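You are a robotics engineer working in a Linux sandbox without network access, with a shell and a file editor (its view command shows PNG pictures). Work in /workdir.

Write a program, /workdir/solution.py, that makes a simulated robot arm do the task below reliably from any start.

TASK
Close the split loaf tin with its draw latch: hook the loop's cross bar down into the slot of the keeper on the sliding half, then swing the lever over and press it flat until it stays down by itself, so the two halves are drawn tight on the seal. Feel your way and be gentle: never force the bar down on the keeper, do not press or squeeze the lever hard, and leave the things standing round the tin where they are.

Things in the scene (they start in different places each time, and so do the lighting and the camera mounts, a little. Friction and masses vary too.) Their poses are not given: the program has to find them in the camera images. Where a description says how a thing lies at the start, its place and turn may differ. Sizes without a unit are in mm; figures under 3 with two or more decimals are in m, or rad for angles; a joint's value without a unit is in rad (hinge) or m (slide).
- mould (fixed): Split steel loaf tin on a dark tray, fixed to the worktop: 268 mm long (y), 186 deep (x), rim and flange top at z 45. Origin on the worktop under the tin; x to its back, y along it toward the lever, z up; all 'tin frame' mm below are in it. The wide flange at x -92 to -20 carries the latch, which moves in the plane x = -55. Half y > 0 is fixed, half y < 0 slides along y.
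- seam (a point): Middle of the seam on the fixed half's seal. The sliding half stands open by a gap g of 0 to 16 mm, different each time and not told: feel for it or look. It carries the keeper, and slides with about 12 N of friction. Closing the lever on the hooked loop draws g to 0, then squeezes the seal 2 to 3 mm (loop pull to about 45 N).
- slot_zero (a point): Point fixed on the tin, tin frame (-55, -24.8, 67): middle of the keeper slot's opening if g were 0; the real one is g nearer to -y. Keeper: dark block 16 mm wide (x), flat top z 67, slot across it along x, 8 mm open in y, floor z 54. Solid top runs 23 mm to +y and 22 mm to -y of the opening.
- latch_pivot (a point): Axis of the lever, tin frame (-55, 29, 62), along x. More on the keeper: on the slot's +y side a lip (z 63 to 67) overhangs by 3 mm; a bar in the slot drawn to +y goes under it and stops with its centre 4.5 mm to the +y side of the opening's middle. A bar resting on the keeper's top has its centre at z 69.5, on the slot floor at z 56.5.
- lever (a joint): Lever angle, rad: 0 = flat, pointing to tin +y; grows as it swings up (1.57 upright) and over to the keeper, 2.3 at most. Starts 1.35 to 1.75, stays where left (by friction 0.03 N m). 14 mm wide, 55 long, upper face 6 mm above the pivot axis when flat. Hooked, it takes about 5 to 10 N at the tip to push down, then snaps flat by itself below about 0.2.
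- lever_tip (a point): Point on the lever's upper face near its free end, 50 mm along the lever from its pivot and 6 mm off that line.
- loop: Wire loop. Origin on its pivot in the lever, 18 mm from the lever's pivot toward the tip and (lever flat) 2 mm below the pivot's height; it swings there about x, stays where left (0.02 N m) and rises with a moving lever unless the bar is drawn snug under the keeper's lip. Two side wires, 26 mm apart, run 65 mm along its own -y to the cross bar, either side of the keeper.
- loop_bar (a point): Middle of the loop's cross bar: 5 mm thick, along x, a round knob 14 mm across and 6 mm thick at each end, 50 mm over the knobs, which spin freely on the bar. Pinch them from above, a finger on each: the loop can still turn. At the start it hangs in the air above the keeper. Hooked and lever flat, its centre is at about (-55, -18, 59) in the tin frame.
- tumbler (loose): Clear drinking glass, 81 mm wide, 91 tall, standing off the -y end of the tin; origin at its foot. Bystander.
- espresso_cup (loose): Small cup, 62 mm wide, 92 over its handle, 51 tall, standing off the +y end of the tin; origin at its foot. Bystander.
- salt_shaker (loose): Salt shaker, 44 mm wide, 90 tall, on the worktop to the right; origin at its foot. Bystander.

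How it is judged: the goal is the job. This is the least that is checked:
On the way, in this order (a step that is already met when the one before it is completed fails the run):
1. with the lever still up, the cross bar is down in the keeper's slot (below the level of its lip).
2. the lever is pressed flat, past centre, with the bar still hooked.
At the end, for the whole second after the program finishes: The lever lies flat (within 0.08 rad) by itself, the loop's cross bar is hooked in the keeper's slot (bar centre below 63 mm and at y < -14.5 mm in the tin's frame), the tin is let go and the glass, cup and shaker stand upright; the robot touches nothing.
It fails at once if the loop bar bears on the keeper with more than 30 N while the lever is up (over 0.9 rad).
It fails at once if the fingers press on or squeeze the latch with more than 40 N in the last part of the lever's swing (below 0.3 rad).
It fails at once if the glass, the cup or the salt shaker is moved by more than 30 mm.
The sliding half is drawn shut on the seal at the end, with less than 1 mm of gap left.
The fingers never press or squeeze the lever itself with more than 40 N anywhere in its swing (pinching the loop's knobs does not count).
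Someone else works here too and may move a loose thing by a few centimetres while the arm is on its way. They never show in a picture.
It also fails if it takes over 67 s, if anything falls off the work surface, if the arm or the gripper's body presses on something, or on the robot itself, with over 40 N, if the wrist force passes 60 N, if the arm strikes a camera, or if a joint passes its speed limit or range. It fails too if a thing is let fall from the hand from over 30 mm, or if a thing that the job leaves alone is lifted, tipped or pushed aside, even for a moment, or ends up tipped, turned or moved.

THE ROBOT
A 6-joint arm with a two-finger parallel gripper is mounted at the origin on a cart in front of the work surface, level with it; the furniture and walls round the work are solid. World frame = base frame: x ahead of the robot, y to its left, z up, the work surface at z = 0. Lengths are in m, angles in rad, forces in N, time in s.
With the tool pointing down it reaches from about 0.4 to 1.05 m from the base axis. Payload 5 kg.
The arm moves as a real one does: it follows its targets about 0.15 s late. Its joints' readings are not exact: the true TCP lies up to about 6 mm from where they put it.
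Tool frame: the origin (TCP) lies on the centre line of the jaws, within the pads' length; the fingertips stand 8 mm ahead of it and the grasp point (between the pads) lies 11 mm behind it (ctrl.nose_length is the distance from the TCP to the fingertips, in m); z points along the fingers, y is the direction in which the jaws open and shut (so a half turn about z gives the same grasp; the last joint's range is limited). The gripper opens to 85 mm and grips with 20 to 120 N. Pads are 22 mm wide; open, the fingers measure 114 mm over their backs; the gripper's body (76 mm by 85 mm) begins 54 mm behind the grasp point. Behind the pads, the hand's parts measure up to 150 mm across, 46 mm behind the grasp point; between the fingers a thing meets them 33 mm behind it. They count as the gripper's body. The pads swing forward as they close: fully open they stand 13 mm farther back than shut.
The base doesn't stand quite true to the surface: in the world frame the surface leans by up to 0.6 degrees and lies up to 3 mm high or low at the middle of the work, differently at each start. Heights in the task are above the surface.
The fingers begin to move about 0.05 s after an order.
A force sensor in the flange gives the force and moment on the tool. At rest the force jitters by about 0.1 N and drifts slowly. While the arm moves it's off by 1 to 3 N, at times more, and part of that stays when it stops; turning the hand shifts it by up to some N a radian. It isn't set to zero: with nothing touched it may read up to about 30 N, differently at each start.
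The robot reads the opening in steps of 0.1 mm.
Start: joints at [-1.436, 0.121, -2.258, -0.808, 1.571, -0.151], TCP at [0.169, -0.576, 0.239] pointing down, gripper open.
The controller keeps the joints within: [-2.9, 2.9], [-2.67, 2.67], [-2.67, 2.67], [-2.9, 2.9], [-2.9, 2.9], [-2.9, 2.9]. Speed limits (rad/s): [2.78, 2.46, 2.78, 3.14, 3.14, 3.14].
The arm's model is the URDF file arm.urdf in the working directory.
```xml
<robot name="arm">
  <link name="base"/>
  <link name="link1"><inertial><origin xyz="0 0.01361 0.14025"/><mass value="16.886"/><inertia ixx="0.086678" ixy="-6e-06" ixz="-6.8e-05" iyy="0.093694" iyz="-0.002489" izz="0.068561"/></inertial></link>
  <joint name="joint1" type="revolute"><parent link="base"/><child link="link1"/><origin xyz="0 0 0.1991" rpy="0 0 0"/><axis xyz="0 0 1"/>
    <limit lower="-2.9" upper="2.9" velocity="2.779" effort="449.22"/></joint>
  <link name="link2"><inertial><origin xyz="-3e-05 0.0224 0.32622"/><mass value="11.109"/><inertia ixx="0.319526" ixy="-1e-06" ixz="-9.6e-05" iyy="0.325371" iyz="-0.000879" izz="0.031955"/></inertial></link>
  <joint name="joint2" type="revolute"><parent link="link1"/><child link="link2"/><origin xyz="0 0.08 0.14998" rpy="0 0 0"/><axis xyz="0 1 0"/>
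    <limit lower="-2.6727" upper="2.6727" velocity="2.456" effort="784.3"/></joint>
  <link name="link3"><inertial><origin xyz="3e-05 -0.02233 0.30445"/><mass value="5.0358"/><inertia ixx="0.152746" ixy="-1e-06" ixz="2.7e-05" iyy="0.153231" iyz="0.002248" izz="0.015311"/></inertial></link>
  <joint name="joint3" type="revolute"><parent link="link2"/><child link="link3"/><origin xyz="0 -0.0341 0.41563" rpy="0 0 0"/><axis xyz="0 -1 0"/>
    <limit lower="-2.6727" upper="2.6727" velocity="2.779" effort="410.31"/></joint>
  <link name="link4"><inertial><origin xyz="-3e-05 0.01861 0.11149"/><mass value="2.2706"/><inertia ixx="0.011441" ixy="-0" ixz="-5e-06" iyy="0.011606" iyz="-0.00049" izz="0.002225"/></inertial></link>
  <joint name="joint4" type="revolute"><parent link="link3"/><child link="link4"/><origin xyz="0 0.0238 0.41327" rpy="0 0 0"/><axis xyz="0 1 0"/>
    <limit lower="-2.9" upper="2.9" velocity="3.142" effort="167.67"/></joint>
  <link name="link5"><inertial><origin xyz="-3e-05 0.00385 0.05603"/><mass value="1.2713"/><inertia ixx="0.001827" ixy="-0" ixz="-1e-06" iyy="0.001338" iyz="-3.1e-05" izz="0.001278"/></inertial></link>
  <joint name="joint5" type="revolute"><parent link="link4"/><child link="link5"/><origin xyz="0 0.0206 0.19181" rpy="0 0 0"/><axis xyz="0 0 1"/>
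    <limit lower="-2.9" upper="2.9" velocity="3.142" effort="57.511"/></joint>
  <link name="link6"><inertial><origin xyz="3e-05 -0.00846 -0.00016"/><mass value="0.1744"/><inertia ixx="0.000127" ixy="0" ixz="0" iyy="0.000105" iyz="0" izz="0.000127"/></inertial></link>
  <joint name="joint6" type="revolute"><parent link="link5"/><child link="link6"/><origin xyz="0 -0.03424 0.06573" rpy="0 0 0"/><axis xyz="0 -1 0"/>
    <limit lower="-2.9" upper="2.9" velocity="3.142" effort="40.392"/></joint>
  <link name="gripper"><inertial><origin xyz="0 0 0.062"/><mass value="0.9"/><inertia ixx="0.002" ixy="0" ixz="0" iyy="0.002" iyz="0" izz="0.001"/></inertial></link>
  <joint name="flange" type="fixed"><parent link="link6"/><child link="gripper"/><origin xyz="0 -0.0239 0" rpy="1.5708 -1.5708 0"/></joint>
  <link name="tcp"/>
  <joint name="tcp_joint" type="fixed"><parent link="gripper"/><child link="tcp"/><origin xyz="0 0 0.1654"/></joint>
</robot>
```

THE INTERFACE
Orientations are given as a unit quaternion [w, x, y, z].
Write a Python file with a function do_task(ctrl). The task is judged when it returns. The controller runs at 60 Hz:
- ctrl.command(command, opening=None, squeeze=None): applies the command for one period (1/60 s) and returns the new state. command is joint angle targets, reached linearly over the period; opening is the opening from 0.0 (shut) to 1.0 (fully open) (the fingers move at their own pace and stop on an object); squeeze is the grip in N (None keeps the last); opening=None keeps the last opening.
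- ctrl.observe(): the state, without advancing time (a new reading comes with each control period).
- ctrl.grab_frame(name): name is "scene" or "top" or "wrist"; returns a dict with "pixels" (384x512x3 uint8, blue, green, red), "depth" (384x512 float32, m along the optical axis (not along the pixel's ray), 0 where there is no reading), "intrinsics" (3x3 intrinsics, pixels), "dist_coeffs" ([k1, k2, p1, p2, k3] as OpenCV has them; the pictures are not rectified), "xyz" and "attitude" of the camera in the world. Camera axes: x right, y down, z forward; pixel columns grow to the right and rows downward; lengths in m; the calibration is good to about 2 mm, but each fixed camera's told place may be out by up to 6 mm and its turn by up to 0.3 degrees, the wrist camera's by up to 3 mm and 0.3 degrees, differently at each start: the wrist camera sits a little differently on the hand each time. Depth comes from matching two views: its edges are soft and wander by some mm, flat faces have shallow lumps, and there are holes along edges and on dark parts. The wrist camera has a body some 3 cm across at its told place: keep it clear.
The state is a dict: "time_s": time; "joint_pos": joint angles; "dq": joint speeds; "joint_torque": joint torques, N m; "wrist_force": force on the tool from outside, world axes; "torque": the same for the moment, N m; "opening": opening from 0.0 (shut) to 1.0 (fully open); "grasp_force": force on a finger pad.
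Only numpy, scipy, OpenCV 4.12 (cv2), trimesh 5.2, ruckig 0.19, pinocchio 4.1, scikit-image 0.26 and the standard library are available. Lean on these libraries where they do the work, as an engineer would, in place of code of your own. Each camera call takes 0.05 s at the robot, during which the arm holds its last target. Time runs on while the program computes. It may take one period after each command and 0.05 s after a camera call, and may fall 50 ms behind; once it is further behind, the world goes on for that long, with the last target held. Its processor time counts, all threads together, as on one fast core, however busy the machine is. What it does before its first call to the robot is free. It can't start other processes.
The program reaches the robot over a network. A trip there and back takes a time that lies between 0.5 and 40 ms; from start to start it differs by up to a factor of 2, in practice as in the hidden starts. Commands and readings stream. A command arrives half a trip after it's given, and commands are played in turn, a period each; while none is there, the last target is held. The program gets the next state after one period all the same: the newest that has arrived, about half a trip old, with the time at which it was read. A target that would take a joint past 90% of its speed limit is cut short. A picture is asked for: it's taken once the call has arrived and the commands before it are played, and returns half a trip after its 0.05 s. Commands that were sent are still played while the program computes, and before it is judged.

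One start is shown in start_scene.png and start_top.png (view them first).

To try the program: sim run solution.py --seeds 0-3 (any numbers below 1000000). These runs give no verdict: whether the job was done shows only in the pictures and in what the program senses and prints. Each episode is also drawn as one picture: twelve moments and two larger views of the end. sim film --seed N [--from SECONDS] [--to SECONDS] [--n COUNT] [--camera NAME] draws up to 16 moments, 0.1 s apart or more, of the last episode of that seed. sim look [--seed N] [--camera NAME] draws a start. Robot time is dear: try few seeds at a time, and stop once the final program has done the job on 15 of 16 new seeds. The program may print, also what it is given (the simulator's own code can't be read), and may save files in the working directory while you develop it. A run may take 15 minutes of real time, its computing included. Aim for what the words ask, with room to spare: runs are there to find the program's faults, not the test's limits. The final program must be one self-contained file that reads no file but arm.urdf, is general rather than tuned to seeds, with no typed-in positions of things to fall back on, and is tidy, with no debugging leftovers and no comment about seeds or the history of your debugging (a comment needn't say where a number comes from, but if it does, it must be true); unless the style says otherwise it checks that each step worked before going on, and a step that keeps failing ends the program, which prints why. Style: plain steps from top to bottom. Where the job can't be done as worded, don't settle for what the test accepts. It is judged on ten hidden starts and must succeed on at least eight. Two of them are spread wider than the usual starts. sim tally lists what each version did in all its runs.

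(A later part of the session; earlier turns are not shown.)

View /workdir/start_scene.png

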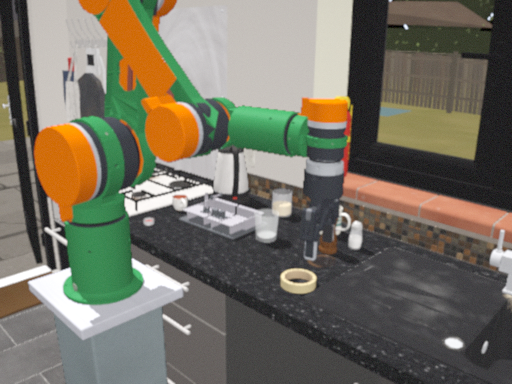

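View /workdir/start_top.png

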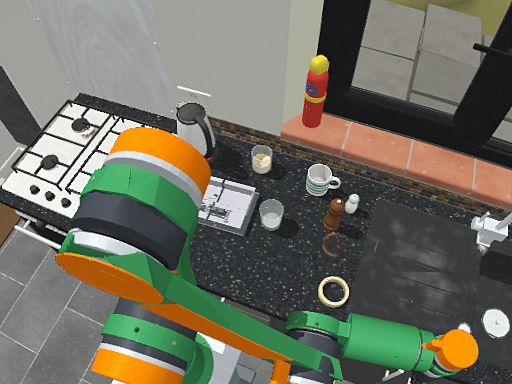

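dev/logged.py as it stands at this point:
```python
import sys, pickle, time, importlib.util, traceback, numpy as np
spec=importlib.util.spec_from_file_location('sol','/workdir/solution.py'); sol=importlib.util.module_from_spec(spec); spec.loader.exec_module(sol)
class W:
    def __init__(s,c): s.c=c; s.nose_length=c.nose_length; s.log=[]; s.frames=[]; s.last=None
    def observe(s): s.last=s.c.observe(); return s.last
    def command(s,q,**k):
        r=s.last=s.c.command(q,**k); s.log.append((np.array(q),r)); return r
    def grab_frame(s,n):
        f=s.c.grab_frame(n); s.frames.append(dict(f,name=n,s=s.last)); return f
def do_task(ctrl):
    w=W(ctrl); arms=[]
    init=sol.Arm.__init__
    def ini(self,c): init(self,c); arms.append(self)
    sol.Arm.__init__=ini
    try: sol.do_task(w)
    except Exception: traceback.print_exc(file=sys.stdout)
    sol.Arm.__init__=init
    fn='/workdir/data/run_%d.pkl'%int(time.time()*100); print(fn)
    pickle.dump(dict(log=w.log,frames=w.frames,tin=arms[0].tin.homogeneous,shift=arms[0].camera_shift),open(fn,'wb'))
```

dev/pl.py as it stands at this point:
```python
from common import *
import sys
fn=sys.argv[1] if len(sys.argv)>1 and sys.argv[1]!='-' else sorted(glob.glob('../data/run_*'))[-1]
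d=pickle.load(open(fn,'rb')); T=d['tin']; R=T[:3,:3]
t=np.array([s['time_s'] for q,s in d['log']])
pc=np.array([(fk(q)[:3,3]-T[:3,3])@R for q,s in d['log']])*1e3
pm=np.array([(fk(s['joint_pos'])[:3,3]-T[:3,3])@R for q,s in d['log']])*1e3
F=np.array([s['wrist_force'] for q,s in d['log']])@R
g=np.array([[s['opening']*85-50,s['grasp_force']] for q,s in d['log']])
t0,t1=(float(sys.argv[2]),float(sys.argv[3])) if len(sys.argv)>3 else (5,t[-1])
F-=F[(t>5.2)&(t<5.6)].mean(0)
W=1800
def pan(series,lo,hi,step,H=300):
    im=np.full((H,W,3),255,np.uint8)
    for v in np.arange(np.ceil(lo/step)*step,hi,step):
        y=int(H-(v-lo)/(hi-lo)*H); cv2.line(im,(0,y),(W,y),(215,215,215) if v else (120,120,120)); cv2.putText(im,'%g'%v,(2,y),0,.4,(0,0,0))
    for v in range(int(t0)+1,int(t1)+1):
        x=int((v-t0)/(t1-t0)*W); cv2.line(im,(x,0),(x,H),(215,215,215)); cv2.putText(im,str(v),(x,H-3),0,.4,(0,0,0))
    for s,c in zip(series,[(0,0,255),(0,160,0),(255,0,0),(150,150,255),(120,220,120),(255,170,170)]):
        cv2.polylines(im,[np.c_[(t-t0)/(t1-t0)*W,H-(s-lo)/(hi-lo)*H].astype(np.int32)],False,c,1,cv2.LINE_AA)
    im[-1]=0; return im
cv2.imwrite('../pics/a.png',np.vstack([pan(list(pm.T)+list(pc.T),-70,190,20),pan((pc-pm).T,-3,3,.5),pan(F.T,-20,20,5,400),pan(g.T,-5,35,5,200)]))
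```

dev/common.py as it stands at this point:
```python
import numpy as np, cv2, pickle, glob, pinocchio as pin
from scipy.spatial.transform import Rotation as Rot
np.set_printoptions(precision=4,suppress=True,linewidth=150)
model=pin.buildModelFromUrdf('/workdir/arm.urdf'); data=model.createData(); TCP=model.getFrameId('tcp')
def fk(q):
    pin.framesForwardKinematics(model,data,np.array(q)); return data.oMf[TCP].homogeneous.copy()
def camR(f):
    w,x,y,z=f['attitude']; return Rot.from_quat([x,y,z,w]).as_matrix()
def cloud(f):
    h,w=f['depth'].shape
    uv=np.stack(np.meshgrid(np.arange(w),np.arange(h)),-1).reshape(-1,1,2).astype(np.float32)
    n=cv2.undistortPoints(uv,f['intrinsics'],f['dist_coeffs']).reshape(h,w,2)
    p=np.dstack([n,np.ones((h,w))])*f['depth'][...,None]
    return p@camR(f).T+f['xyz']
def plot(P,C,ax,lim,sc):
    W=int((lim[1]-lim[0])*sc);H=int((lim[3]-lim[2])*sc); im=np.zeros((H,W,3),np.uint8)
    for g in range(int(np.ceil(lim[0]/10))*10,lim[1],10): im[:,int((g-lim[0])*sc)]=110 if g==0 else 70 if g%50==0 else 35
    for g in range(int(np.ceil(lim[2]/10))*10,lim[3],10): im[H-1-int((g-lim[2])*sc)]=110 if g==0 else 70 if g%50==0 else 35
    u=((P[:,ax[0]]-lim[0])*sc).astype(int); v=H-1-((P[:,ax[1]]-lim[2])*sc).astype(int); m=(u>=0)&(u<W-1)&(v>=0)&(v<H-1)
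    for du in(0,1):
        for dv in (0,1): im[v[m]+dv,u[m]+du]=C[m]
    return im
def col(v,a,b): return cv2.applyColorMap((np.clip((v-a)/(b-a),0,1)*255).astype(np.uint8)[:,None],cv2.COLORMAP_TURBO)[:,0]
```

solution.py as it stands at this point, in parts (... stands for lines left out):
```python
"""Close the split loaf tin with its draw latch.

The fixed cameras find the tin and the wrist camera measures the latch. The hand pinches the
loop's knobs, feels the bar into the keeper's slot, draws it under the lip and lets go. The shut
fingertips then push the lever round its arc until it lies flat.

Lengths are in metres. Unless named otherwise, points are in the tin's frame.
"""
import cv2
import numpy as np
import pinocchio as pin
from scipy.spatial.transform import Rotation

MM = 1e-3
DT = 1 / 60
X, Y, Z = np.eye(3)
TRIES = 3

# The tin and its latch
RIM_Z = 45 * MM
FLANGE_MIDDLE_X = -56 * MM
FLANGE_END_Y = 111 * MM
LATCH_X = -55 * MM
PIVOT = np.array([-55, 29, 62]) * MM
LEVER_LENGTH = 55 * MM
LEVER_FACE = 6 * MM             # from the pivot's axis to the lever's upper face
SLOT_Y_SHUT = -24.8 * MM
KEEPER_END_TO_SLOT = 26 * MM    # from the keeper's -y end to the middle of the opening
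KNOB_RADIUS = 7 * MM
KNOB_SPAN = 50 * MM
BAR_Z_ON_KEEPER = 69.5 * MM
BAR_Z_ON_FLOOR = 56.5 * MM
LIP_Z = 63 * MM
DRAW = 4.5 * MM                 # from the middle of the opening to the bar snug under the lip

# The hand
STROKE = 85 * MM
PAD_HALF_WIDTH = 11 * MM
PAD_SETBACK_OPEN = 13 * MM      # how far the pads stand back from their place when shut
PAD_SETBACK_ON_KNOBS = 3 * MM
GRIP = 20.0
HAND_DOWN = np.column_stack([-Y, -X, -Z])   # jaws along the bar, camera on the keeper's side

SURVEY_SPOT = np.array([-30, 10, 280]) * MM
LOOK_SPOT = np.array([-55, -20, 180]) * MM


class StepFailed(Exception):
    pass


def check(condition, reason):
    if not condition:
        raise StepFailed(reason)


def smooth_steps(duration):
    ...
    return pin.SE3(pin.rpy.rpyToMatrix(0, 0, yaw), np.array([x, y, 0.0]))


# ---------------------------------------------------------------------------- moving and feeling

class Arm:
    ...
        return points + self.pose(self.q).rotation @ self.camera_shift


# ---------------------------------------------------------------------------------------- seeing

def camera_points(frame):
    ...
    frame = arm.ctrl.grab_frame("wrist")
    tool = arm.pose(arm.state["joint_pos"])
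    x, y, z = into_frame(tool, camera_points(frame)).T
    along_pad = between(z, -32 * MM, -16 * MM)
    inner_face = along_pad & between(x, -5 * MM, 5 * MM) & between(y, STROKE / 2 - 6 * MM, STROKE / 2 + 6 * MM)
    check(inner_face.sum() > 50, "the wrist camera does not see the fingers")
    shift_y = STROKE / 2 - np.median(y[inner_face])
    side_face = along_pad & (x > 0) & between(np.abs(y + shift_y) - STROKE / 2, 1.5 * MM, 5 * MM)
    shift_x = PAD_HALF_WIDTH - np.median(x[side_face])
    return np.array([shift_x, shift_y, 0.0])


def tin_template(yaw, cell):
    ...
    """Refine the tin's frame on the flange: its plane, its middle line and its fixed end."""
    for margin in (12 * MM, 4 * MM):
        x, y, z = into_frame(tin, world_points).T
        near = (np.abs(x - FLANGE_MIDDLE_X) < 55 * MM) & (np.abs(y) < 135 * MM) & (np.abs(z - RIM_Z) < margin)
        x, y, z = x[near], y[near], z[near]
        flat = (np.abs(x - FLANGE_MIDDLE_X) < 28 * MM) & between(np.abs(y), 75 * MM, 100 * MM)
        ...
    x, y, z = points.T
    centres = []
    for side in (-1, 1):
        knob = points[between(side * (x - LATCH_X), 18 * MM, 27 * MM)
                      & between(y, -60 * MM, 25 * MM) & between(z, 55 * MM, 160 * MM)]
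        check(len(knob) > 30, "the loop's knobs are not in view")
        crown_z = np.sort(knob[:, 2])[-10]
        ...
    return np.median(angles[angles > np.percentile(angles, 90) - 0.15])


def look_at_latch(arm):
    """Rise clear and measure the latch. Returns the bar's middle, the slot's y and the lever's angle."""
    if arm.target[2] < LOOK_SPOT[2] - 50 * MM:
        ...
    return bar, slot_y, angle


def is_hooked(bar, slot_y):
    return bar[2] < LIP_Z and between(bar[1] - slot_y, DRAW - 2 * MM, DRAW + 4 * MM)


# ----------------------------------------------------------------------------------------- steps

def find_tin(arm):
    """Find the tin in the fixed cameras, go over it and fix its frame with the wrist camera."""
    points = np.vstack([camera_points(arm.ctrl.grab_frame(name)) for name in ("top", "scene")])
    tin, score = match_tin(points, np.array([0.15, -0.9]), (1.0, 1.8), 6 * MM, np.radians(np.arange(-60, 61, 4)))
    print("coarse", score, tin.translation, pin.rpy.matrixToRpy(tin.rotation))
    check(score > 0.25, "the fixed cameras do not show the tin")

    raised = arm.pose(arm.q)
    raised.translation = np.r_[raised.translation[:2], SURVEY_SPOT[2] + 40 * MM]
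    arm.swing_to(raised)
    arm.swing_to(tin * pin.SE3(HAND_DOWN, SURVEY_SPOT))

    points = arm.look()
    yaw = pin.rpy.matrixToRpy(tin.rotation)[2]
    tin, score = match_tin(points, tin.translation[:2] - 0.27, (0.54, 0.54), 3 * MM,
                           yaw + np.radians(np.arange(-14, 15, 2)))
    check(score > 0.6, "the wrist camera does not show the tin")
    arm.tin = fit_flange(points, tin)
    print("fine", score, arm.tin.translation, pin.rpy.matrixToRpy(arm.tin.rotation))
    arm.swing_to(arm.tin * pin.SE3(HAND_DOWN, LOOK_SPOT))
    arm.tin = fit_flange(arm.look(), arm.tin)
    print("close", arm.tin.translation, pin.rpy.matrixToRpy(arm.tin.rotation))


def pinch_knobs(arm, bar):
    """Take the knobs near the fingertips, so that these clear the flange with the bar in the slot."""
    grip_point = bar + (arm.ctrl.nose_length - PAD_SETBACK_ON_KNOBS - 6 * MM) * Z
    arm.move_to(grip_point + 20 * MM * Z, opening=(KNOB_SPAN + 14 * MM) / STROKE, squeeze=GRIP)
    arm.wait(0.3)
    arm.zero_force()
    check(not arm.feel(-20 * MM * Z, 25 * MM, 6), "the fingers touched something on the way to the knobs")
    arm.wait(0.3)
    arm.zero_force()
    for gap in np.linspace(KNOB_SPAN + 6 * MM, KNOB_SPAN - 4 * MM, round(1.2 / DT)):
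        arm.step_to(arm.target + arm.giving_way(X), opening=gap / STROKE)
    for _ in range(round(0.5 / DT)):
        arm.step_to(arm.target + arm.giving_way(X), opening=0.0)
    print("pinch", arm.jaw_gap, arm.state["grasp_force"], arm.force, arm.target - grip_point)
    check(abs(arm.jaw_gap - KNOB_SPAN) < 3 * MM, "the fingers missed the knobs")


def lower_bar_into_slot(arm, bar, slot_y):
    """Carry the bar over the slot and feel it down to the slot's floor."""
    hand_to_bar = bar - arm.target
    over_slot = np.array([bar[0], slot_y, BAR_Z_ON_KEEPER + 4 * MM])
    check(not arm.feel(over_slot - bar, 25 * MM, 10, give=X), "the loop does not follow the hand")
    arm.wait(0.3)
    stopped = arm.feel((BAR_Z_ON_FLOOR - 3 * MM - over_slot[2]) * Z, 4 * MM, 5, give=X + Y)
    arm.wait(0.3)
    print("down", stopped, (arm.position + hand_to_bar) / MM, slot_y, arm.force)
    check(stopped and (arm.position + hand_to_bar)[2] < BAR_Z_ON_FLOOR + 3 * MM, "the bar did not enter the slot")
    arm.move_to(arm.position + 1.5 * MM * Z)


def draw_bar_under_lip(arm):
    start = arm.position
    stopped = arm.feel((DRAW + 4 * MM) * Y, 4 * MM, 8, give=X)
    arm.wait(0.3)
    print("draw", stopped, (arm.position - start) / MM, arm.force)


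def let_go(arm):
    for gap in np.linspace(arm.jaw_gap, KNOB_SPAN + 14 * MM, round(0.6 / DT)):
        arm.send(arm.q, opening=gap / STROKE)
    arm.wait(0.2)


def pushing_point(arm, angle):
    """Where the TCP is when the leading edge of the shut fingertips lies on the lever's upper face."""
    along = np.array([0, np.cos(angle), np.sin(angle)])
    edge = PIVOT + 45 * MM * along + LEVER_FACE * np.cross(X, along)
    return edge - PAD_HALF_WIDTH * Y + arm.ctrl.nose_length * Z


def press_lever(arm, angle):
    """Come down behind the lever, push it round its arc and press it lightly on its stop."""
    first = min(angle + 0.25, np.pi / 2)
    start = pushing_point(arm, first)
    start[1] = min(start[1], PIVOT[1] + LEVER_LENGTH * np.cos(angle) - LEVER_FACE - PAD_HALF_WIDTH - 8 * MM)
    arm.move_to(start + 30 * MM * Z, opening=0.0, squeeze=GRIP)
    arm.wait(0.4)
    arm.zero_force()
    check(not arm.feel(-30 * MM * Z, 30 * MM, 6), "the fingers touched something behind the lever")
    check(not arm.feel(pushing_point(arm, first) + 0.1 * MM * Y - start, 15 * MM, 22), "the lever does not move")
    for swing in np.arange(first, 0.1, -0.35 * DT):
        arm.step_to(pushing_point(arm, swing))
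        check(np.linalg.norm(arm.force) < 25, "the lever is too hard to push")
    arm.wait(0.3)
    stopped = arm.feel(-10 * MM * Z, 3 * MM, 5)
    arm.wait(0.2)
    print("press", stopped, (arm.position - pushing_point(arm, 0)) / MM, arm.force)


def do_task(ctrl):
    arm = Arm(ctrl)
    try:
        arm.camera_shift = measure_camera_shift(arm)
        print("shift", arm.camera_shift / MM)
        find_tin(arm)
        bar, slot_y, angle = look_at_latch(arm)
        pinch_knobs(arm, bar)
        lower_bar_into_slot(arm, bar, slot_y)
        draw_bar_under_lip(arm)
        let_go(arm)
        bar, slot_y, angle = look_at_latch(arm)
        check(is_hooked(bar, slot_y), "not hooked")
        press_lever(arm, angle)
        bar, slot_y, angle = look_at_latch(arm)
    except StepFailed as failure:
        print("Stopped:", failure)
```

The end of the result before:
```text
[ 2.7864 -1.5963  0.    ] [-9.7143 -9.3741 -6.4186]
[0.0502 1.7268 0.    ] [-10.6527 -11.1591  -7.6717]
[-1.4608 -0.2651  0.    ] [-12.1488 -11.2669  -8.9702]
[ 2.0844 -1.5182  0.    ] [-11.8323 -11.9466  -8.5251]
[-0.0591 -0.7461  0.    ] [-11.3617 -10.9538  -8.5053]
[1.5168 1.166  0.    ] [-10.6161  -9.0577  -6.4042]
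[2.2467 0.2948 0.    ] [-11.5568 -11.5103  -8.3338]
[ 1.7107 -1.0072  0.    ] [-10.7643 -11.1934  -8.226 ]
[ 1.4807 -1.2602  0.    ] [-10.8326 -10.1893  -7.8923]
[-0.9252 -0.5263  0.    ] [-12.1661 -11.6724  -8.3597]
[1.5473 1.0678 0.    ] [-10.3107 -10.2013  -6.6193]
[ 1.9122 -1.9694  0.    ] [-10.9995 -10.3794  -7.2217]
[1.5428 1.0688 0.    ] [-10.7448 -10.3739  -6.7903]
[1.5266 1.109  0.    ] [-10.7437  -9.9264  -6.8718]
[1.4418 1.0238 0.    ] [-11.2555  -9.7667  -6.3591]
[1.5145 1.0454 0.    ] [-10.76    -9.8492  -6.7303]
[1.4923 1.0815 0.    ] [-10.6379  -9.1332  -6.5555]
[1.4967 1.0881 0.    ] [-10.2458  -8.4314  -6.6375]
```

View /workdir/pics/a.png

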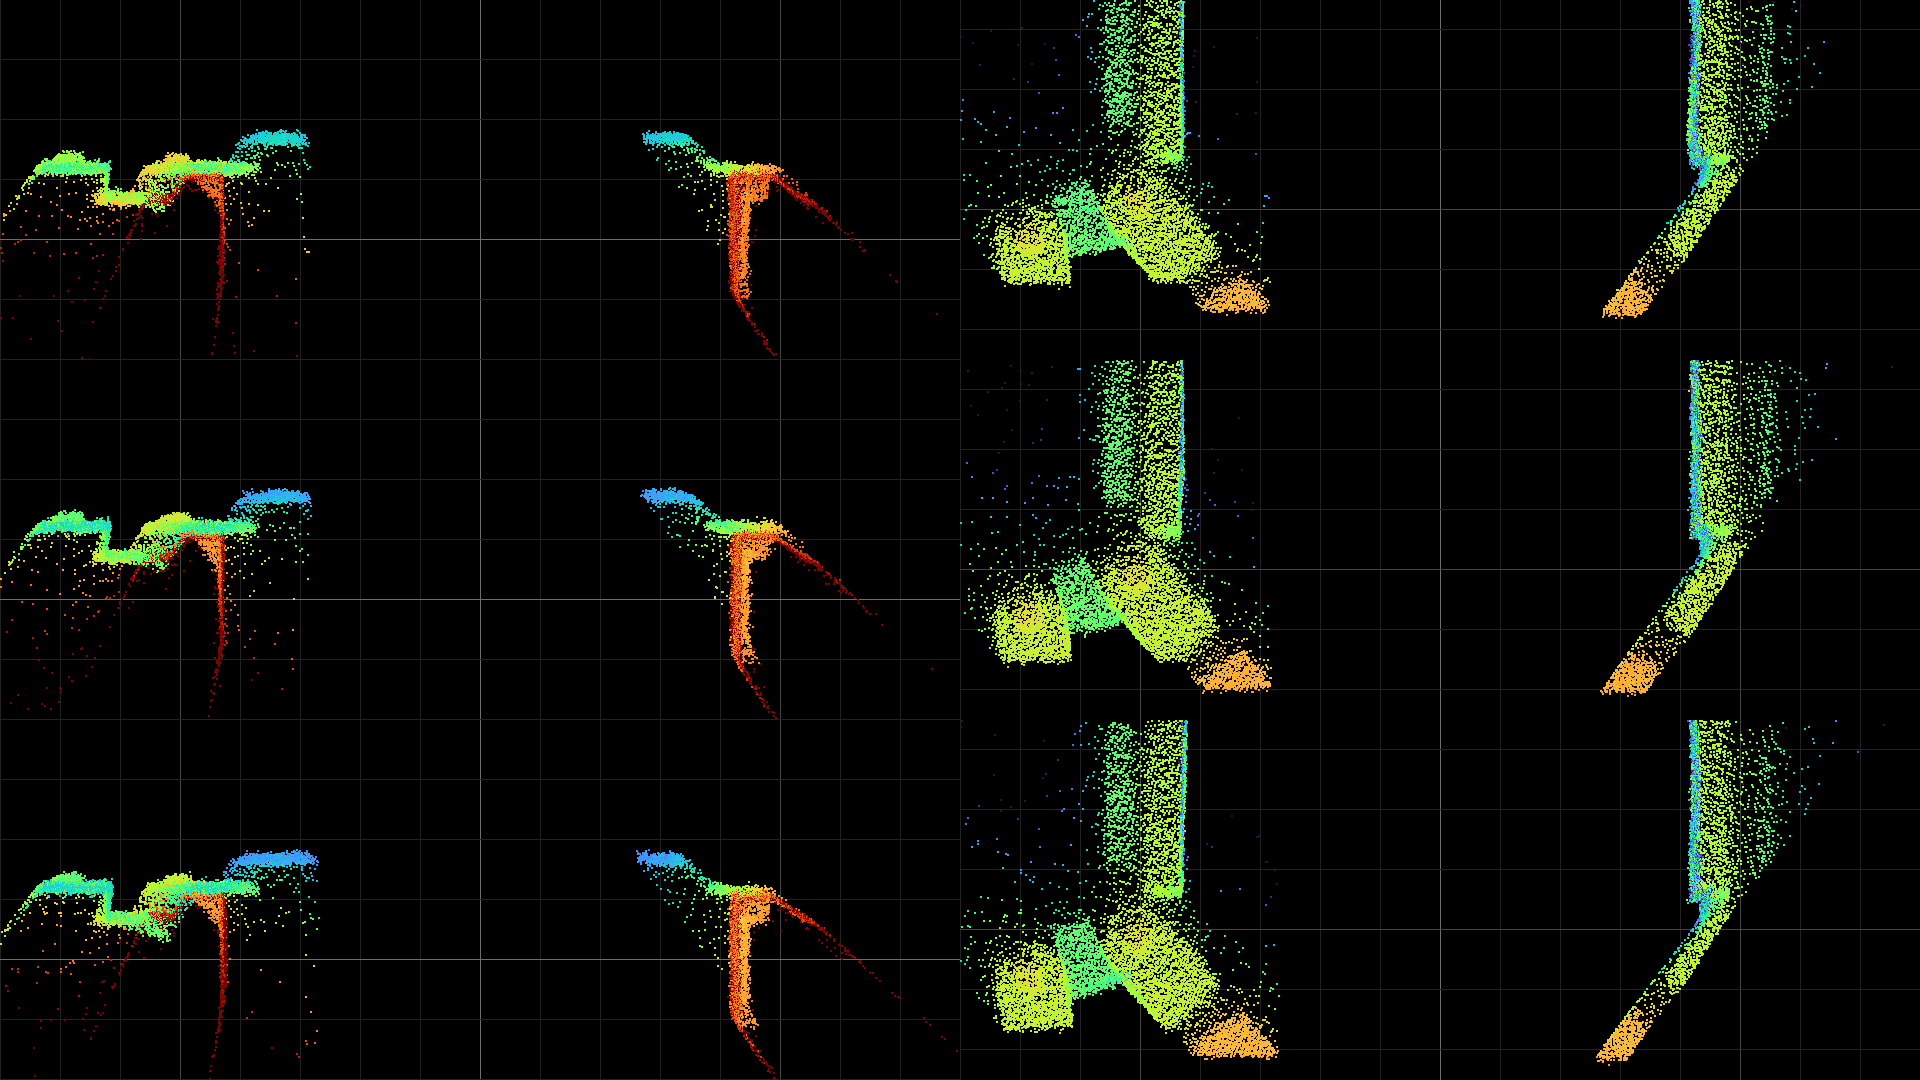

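```bash
cd /workdir; python - <<'E'
s=open('solution.py').read()
head,rest=s.split("# ---------------------------------------------------------------------------- moving and feeling")
see=rest[rest.index("# ---------------------------------------------------------------------------------------- seeing"):rest.index("def look_at_latch")]
head='''"""Close the split loaf tin with its draw latch.

The fixed cameras find the tin and the wrist camera measures the latch. The hand pinches the
loop's knobs, feels the bar into the keeper's slot, draws it under the lip and lets go. The shut
fingertips then push the lever round its arc until it lies flat.

Lengths are in metres. Unless named otherwise, points are in the tin's frame.
"""
import cv2
import numpy as np
import pinocchio as pin
from scipy.spatial.transform import Rotation

MM = 1e-3
DT = 1 / 60
X, Y, Z = np.eye(3)

TRIES = 3
LAST_HOOKING_START = 35.0       # s; a later try would not leave time to close the lever
LAST_PRESSING_START = 53.0      # s
FORCE_CEILING = 25.0            # N

# The tin and its latch
RIM_Z = 45 * MM
FLANGE_MIDDLE_X = -56 * MM
FLANGE_END_Y = 110 * MM         # the fixed half's end, as the depth pictures show it
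LATCH_X = -55 * MM
PIVOT = np.array([-55, 29, 62]) * MM
LEVER_LENGTH = 55 * MM
LEVER_FACE = 6 * MM             # from the pivot's axis to the lever's upper face
SLOT_Y_SHUT = -24.8 * MM
KEEPER_END_TO_SLOT = 26 * MM    # from the keeper's -y end to the middle of the opening
KNOB_RADIUS = 7 * MM
KNOB_SPAN = 50 * MM
BAR_Z_ON_KEEPER = 69.5 * MM
BAR_Z_ON_FLOOR = 56.5 * MM
LIP_Z = 63 * MM
DRAW = 4.5 * MM                 # from the middle of the opening to the bar snug under the lip

# The arm and hand
JOINT_RANGE = np.array([2.9, 2.67, 2.67, 2.9, 2.9, 2.9])
STROKE = 85 * MM
PAD_HALF_WIDTH = 11 * MM
PAD_THICKNESS = 6.5 * MM
OPEN_PAD_END_Z = -7.6 * MM      # where an open pad ends in the tool's frame, as the depth pictures show it
PAD_SETBACK_ON_KNOBS = 3 * MM   # how far the pads then stand back from their place when shut
CLEAR_OF_KNOBS = (KNOB_SPAN + 16 * MM) / STROKE
GRIP = 20.0                     # N
HAND_DOWN = np.column_stack([-Y, -X, -Z])   # jaws along the bar, camera on the keeper's side

SURVEY_SPOT = np.array([-30, 10, 280]) * MM
LOOK_SPOT = np.array([-55, -20, 180]) * MM


'''+head[head.index("class StepFailed"):]
arm='''def leaning(lean):
    """The turn that leans the hand's wrist toward the back of the tin."""
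    return pin.rpy.rpyToMatrix(0, lean, 0)


# ---------------------------------------------------------------------------- moving and feeling

class Arm:
    """Moves the hand in the tin's frame and reads the force in that frame."""

    def __init__(self, ctrl):
        self.model = pin.buildModelFromUrdf("arm.urdf")
        self.data = self.model.createData()
        self.tcp = self.model.getFrameId("tcp")
        self.ctrl = ctrl
        self.state = ctrl.observe()
        self.q = np.array(self.state["joint_pos"])
        self.tin = pin.SE3.Identity()
        self.lean = 0.0
        self.force_zero = np.zeros(3)
        self.camera_shift = np.zeros(3)

    def pose(self, q):
        pin.framesForwardKinematics(self.model, self.data, np.asarray(q))
        return self.data.oMf[self.tcp].copy()

    def solve(self, goal):
        """Joint angles, near the present ones, for a pose in the world."""
        q = self.q.copy()
        for _ in range(100):
            pose = self.pose(q)
            error = np.r_[goal.translation - pose.translation, pin.log3(goal.rotation @ pose.rotation.T)]
            if np.abs(error).max() < 1e-6:
                return q
            jacobian = pin.computeFrameJacobian(self.model, self.data, q, self.tcp, pin.LOCAL_WORLD_ALIGNED)
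            step = np.linalg.solve(jacobian, error)
            q += step * min(1.0, 0.2 / np.abs(step).max())
        raise StepFailed("the tin is out of reach")

    def joints_for(self, point, lean):
        return self.solve(self.tin * pin.SE3(leaning(lean) @ HAND_DOWN, point))

    def least_lean(self, points):
        """Near the base the elbow cannot fold enough for an upright hand; leaning outward relieves it."""
        for lean in np.radians(np.arange(26)):
            if all(np.all(np.abs(self.joints_for(point, lean)) < JOINT_RANGE - 0.02) for point in points):
                return lean
        raise StepFailed("the latch is too near the robot's base")

    @property
    def time(self):
        return self.state["time_s"]

    @property
    def target(self):
        return into_frame(self.tin, self.pose(self.q).translation)

    @property
    def position(self):
        return into_frame(self.tin, self.pose(self.state["joint_pos"]).translation)

    @property
    def force(self):
        return (self.state["wrist_force"] - self.force_zero) @ self.tin.rotation

    @property
    def jaw_gap(self):
        return self.state["opening"] * STROKE

    def send(self, q, **gripper):
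        check(np.all(np.abs(q) < JOINT_RANGE), "a joint would leave its range")
        self.q = q
        self.state = self.ctrl.command(q, **gripper)

    def step_to(self, point, **gripper):
        self.send(self.joints_for(point, self.lean), **gripper)

    def wait(self, duration, **gripper):
        for _ in range(round(duration / DT)):
            self.send(self.q, **gripper)

    def zero_force(self):
        self.wait(0.3)
        readings = []
        for _ in range(10):
            self.send(self.q)
            readings.append(self.state["wrist_force"])
        self.force_zero = np.mean(readings, axis=0)

    def swing(self, end):
        """Free move in joint space."""
        start = self.q
        for share in smooth_steps(max(0.8, 1.4 * np.abs(end - start).max())):
            self.send(start + share * (end - start))

    def swing_to(self, point):
        self.lean = self.least_lean([point])
        self.swing(self.joints_for(point, self.lean))

    def move_to(self, point, lean=None, **gripper):
        """Free move in a straight line."""
        start, first_lean = self.target, self.lean
        turn = 0.0 if lean is None else lean - first_lean
        for share in smooth_steps(0.4 + max(np.linalg.norm(point - start) / 0.12, abs(turn) / 0.4)):
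            self.lean = first_lean + share * turn
            self.step_to(start + share * (point - start), **gripper)

    def giving_way(self, axes):
        """One period's sidestep that eases the force along the given axes."""
        force = self.force * axes
        excess = force - np.clip(force, -2.0, 2.0)
        return np.clip(0.2 * MM * excess, -3 * MM, 3 * MM) * DT

    def feel(self, way, speed, stop_force, give=0.0):
        """Move by `way`, giving way along the axes `give`. Returns True if something stopped it."""
        left = np.linalg.norm(way)
        direction = way / max(left, 1e-9)
        point, pace = self.target, 0.0
        while left > 0.01 * MM:
            if -self.force @ direction > stop_force:
                lead = max((point - self.position) @ direction, 0.0)
                self.step_to(point - direction * lead / 2)
                return True
            check(np.linalg.norm(self.force) < FORCE_CEILING, "the hand met an unexpected force")
            pace = min(speed, pace + 0.08 * DT, np.sqrt(0.1 * left))
            advance = min(pace * DT, left)
            left -= advance
            point = point + advance * direction + self.giving_way(give)
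            self.step_to(point)
        return False

    def look(self):
        """The wrist camera's points, in the world."""
        self.wait(0.5)
        points = camera_points(self.ctrl.grab_frame("wrist"))
        return points + self.pose(self.q).rotation @ self.camera_shift


'''
see=see.replace('''    along_pad = between(z, -32 * MM, -16 * MM)
    inner_face = along_pad & between(x, -5 * MM, 5 * MM) & between(y, STROKE / 2 - 6 * MM, STROKE / 2 + 6 * MM)
''','''    along_pad = between(z, -32 * MM, -16 * MM)
    inner_face = along_pad & (np.abs(x) < 5 * MM) & (np.abs(y - STROKE / 2) < 6 * MM)
''').replace('''    return np.array([shift_x, shift_y, 0.0])
''','''    to_pad_end = (np.abs(x + shift_x) < 6 * MM) & (np.abs(y + shift_y - STROKE / 2) < 1.2 * MM) \\
        & between(z, -25 * MM, 5 * MM)
    return np.array([shift_x, shift_y, OPEN_PAD_END_Z - np.percentile(z[to_pad_end], 97)])
''').replace("(np.abs(y) < 135 * MM) & (np.abs(z - RIM_Z) < margin)","between(y, -135 * MM, 121 * MM) \\\n            & (np.abs(z - RIM_Z) < margin)").replace("18 * MM, 27 * MM","19 * MM, 27 * MM").replace("between(y, -60 * MM, 25 * MM)","between(y, -60 * MM, 8 * MM)")
steps='''def is_hooked(bar, slot_y):
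    return bar[2] < LIP_Z - 1 * MM and between(bar[1] - slot_y, DRAW - 2 * MM, DRAW + 4 * MM)


# ----------------------------------------------------------------------------------------- steps

def find_tin(arm):
    """Find the tin with the fixed cameras, go over it and fix its frame with the wrist camera."""
    points = np.vstack([camera_points(arm.ctrl.grab_frame(name)) for name in ("top", "scene")])
    yaws = np.radians(np.arange(-60, 61, 4))
    arm.tin, score = match_tin(points, np.array([0.15, -0.9]), (1.0, 1.8), 6 * MM, yaws)
    print("coarse", score, arm.tin.translation, pin.rpy.matrixToRpy(arm.tin.rotation))
    check(score > 0.3, "the fixed cameras do not show the tin")

    raised = arm.pose(arm.q)
    raised.translation = np.r_[raised.translation[:2], SURVEY_SPOT[2] + 40 * MM]
    arm.swing(arm.solve(raised))
    arm.swing_to(SURVEY_SPOT)

    points = arm.look()
    yaws = pin.rpy.matrixToRpy(arm.tin.rotation)[2] + np.radians(np.arange(-14, 15, 2))
    tin, score = match_tin(points, arm.tin.translation[:2] - 0.27, (0.54, 0.54), 3 * MM, yaws)
    check(score > 0.55, "the wrist camera does not show the tin")
    arm.tin = fit_flange(points, tin)
    print("fine", score, arm.tin.translation, pin.rpy.matrixToRpy(arm.tin.rotation))
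    arm.swing_to(look_pose(arm)[0])
    arm.tin = fit_flange(arm.look(), arm.tin)
    print("close", arm.tin.translation, pin.rpy.matrixToRpy(arm.tin.rotation))


def look_pose(arm):
    """Place and lean of the hand at which the wrist camera sees the latch between the fingers."""
    lean = arm.least_lean([LOOK_SPOT])
    return LOOK_SPOT + 80 * MM * np.sin(lean) * X, lean


def back_away(arm):
    """Rise along the fingers until they are above the latch."""
    if arm.target[2] < 150 * MM:
        arm.move_to(arm.target + (160 * MM - arm.target[2]) * leaning(arm.lean) @ Z)


def look_at_latch(arm):
    """Returns the middle of the bar, the y of the slot's middle and the lever's angle."""
    back_away(arm)
    arm.move_to(*look_pose(arm), opening=1.0)
    points = into_frame(arm.tin, arm.look())
    bar, slot_y, angle = find_bar(points), find_slot_y(points), find_lever_angle(points)
    print(f"{arm.time:4.1f} s: bar at {np.round(bar / MM, 1)} mm, "
          f"gap {(SLOT_Y_SHUT - slot_y) / MM:.1f} mm, lever {angle:.2f} rad")
    return bar, slot_y, angle


def pinch_knobs(arm, bar, slot_y):
    """Take the knobs near the fingertips, so that these clear the flange with the bar in the slot."""
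    in_slot = np.array([bar[0], slot_y, BAR_Z_ON_KEEPER])
    lean = arm.least_lean([bar, bar + 20 * MM * Z, (bar + in_slot) / 2, in_slot, np.r_[in_slot[:2], 125 * MM]])
    up = leaning(lean) @ Z
    tips_past_bar = 5.5 * MM - 18 * MM * np.sin(lean)
    grip_point = bar + (arm.ctrl.nose_length - PAD_SETBACK_ON_KNOBS - tips_past_bar) * up

    arm.move_to(grip_point + 20 * MM * up, lean, opening=CLEAR_OF_KNOBS, squeeze=GRIP)
    arm.zero_force()
    check(not arm.feel(-20 * MM * up, 20 * MM, 7), "the fingers touched something on the way to the knobs")
    arm.zero_force()
    for gap in np.linspace(KNOB_SPAN + 7 * MM, KNOB_SPAN - 4 * MM, round(1.2 / DT)):
        arm.step_to(arm.target + arm.giving_way(X), opening=gap / STROKE)
    for _ in range(round(0.4 / DT)):
        arm.step_to(arm.target + arm.giving_way(X), opening=0.0)
    print("pinch", np.degrees(lean), arm.jaw_gap, arm.state["grasp_force"], arm.force, (arm.target - grip_point) / MM)
    check(abs(arm.jaw_gap - KNOB_SPAN) < 3 * MM, "the fingers missed the knobs")


def lower_bar_into_slot(arm, bar, slot_y):
    """Feel the bar down into the slot. If it lands on the keeper, lift it and try a little to one side."""
    hand_to_bar = bar - arm.target
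    hover_z, inside_z = BAR_Z_ON_KEEPER + 4 * MM, BAR_Z_ON_FLOOR + 3 * MM
    for side_step in np.array([0, -2.5, 2.5, -5, 5]) * MM:
        held = arm.target + hand_to_bar
        if held[2] < hover_z:
            check(not arm.feel((hover_z - held[2]) * Z, 10 * MM, 10, give=X + Y), "the bar does not lift")
        way = (np.array([0, slot_y + side_step, hover_z]) - arm.target - hand_to_bar) * (Y + Z)
        check(not arm.feel(way, 20 * MM, 10, give=X), "the loop does not follow the hand")
        arm.wait(0.3)
        if not arm.feel((inside_z - hover_z) * Z, 3.5 * MM, 6, give=X + Y):
            break
        print("blocked", (arm.position + hand_to_bar) / MM, arm.force)
    else:
        raise StepFailed("the bar does not find the slot")
    stopped = arm.feel(-6 * MM * Z, 1.5 * MM, 5, give=X + Y)
    print("down", stopped, (arm.position + hand_to_bar - slot_y * Y) / MM, arm.force)
    check(stopped, "the bar did not meet the slot's floor")
    arm.move_to(arm.target + 1.5 * MM * Z)


def draw_bar_under_lip(arm):
    """Pull until the bar is snug. If the sliding half gives way first, the bar is snug too."""
    start = arm.position
    stopped = arm.feel((DRAW + 4.5 * MM) * Y, 3 * MM, 9, give=X)
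    arm.wait(0.3)
    print("draw", stopped, (arm.position - start) / MM, arm.force)


def let_go(arm):
    for opening in np.linspace(arm.state["opening"], CLEAR_OF_KNOBS, round(0.6 / DT)):
        arm.send(arm.q, opening=opening)
    arm.wait(0.2)


def pushing_point(arm, angle, lean):
    """Where the TCP is when the leading edge of the shut fingertips lies on the lever's upper face."""
    along = np.array([0, np.cos(angle), np.sin(angle)])
    edge = PIVOT + 45 * MM * along + LEVER_FACE * np.cross(X, along)
    low_corner_onto_lever = np.sin(lean) * (PAD_THICKNESS * Z - 15 * MM * X)
    return edge - PAD_HALF_WIDTH * Y + arm.ctrl.nose_length * leaning(lean) @ Z + low_corner_onto_lever


def press_lever(arm, angle):
    """Come down behind the lever, push it round its arc and press it lightly on its stop."""
    first, last = min(angle + 0.3, np.pi / 2), 0.1
    lean = arm.least_lean([pushing_point(arm, swing, 0) + rise * Z - 5 * MM * X
                           for swing in np.linspace(0, np.pi / 2, 4) for rise in (0, 40 * MM)])
    arc_start = pushing_point(arm, first, lean)
    behind_tip = PIVOT[1] + LEVER_LENGTH * np.cos(angle) - LEVER_FACE - PAD_HALF_WIDTH - 8 * MM
    start = np.array([arc_start[0], min(arc_start[1], behind_tip), arc_start[2]])

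    arm.move_to(np.r_[start[:2], 145 * MM], lean, opening=0.0, squeeze=GRIP)
    arm.zero_force()
    check(not arm.feel(start - arm.target, 30 * MM, 7), "the fingers touched something behind the lever")
    check(not arm.feel(arc_start - start, 12 * MM, 22), "the lever does not move")
    for swing in np.arange(first, last, -0.33 * DT):
        arm.step_to(pushing_point(arm, swing, lean))
        check(np.linalg.norm(arm.force) < FORCE_CEILING, "the lever is too hard to push")
    arm.wait(0.3)
    stopped = arm.feel(-9 * MM * Z, 2 * MM, 6)
    print("press", np.degrees(lean), stopped, (arm.position - pushing_point(arm, 0, lean)) / MM, arm.force)


def do_task(ctrl):
    arm = Arm(ctrl)
    try:
        # 1. Find the tin and measure its latch.
        arm.camera_shift = measure_camera_shift(arm)
        print("shift", arm.camera_shift / MM)
        find_tin(arm)
        bar, slot_y, angle = look_at_latch(arm)

        # 2. Hook the bar under the keeper's lip.
        for _ in range(TRIES):
            if is_hooked(bar, slot_y) or arm.time > LAST_HOOKING_START:
                break
            try:
                pinch_knobs(arm, bar, slot_y)
                lower_bar_into_slot(arm, bar, slot_y)
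                draw_bar_under_lip(arm)
            except StepFailed as failure:
                print("Hooking went wrong:", failure)
            let_go(arm)
            bar, slot_y, angle = look_at_latch(arm)
        check(is_hooked(bar, slot_y), "the bar could not be hooked")

        # 3. Swing the lever over and press it flat.
        for _ in range(TRIES):
            if abs(angle) < 0.08 or arm.time > LAST_PRESSING_START:
                break
            try:
                press_lever(arm, angle)
            except StepFailed as failure:
                print("Pressing went wrong:", failure)
            bar, slot_y, angle = look_at_latch(arm)
            check(is_hooked(bar, slot_y), "the bar came out of the slot")
        check(abs(angle) < 0.08, "the lever does not stay flat")

        # 4. See that the halves are drawn together.
        check(SLOT_Y_SHUT - slot_y < 1 * MM, "the tin still stands open")
        print("The tin is latched.")
    except StepFailed as failure:
        print("Stopped:", failure)
'''
open('solution.py','w').write(head+arm+see+steps)
E
sed -i '1a np.set_printoptions(precision=3,suppress=True)' dev/logged.py
sim run dev/logged.py --seeds 25
```

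```text
seed 25: ran (38.26 s)
  peaks (forces smoothed over 0.04 s; joint_speed as a share of its limit): {'wrist_N': 15.22, 'joint_speed': 0.42}
  printed:
    shift [ 1.483  1.062 -0.989]
    coarse 0.79540104 [ 0.483 -0.075  0.   ] [ 0.    0.   -0.07]
    fine 0.8463928 [ 0.477 -0.077  0.   ] [-0.003 -0.    -0.06 ]
    close [ 0.477 -0.077  0.001] [-0.002 -0.    -0.063]
     5.8 s: bar at [-55.4 -17.7 118.6] mm, gap 4.6 mm, lever 1.36 rad
    pinch 9.0 0.04930696721311476 20.91058351099491 [-3.73  -2.661  1.616] [-0.423  0.    -0.   ]
    down True [-56.478   0.131  58.232] [-2.802  1.808  5.474]
    draw True [-0.121  4.039  1.24 ] [  1.233 -11.638  -2.945]
    23.8 s: bar at [-56.5 -25.7  58.2] mm, gap 4.6 mm, lever 1.30 rad
    press 11.0 True [ 0.132 -0.821 -0.837] [-0.919  0.4    6.994]
    36.9 s: bar at [-56.5 -17.6  60.3] mm, gap -1.5 mm, lever -0.01 rad
    The tin is latched.
    /workdir/data/run_179922026310.pkl
seed 25 drawn, picture: /workdir/pics/film_15_25.png
1 run
```

View /workdir/pics/film_15_25.png

```bash
cd /workdir/dev; python pl.py; cat > t6.py <<'E'
from common import *
import sys
for fn in sorted(glob.glob('../data/run_*'))[-int(sys.argv[1]):]:
    d=pickle.load(open(fn,'rb')); q=np.array([s['joint_pos'] for c,s in d['log']]); tq=np.array([s['joint_torque'] for c,s in d['log']])
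    res=np.array([s['joint_torque']-pin.computeGeneralizedGravity(model,data,s['joint_pos']) for c,s in d['log'][400:]])
    print(fn,'q3 min %.3f'%q[:,2].min(),'torque resid',np.abs(res).max(0).round(1),'grasp max %.1f'%max(s['grasp_force'] for c,s in d['log']))
E
python t6.py 2; cd ..; sim film --seed 25 --from 9 --to 34 --n 6 --camera wrist
```

View /workdir/pics/a.png

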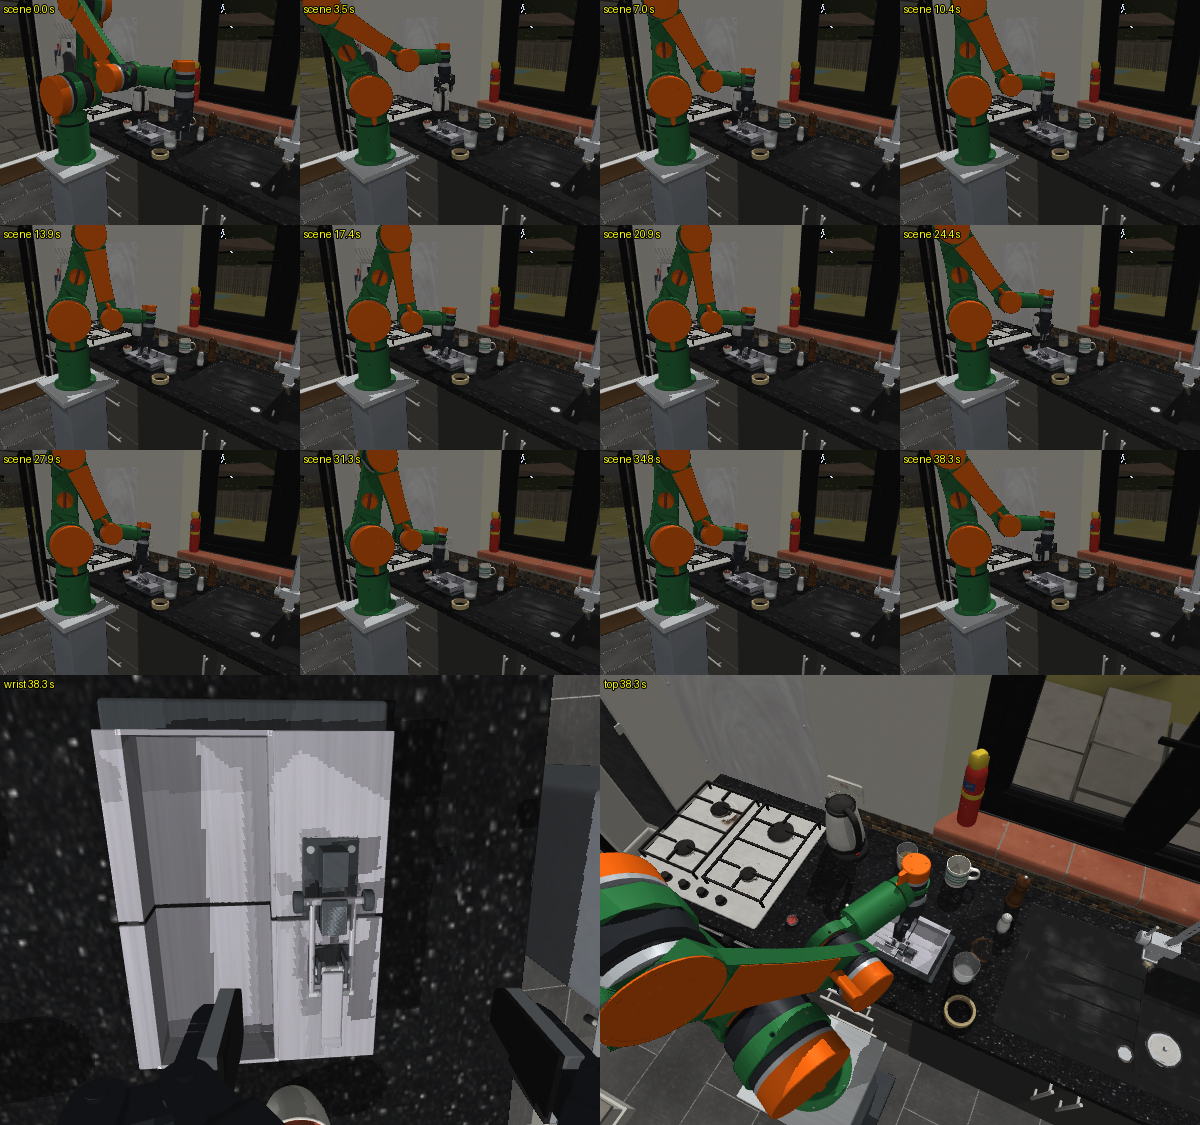

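```text
../data/run_179921957680.pkl q3 min -2.553 torque resid [ 24.3 159.7  19.5   5.2   2.1   0.8] grasp max 23.0
../data/run_179922026310.pkl q3 min -2.650 torque resid [ 24.3 147.5  24.7   7.    1.8   1. ] grasp max 21.9
picture: /workdir/pics/part_2_25.png
```

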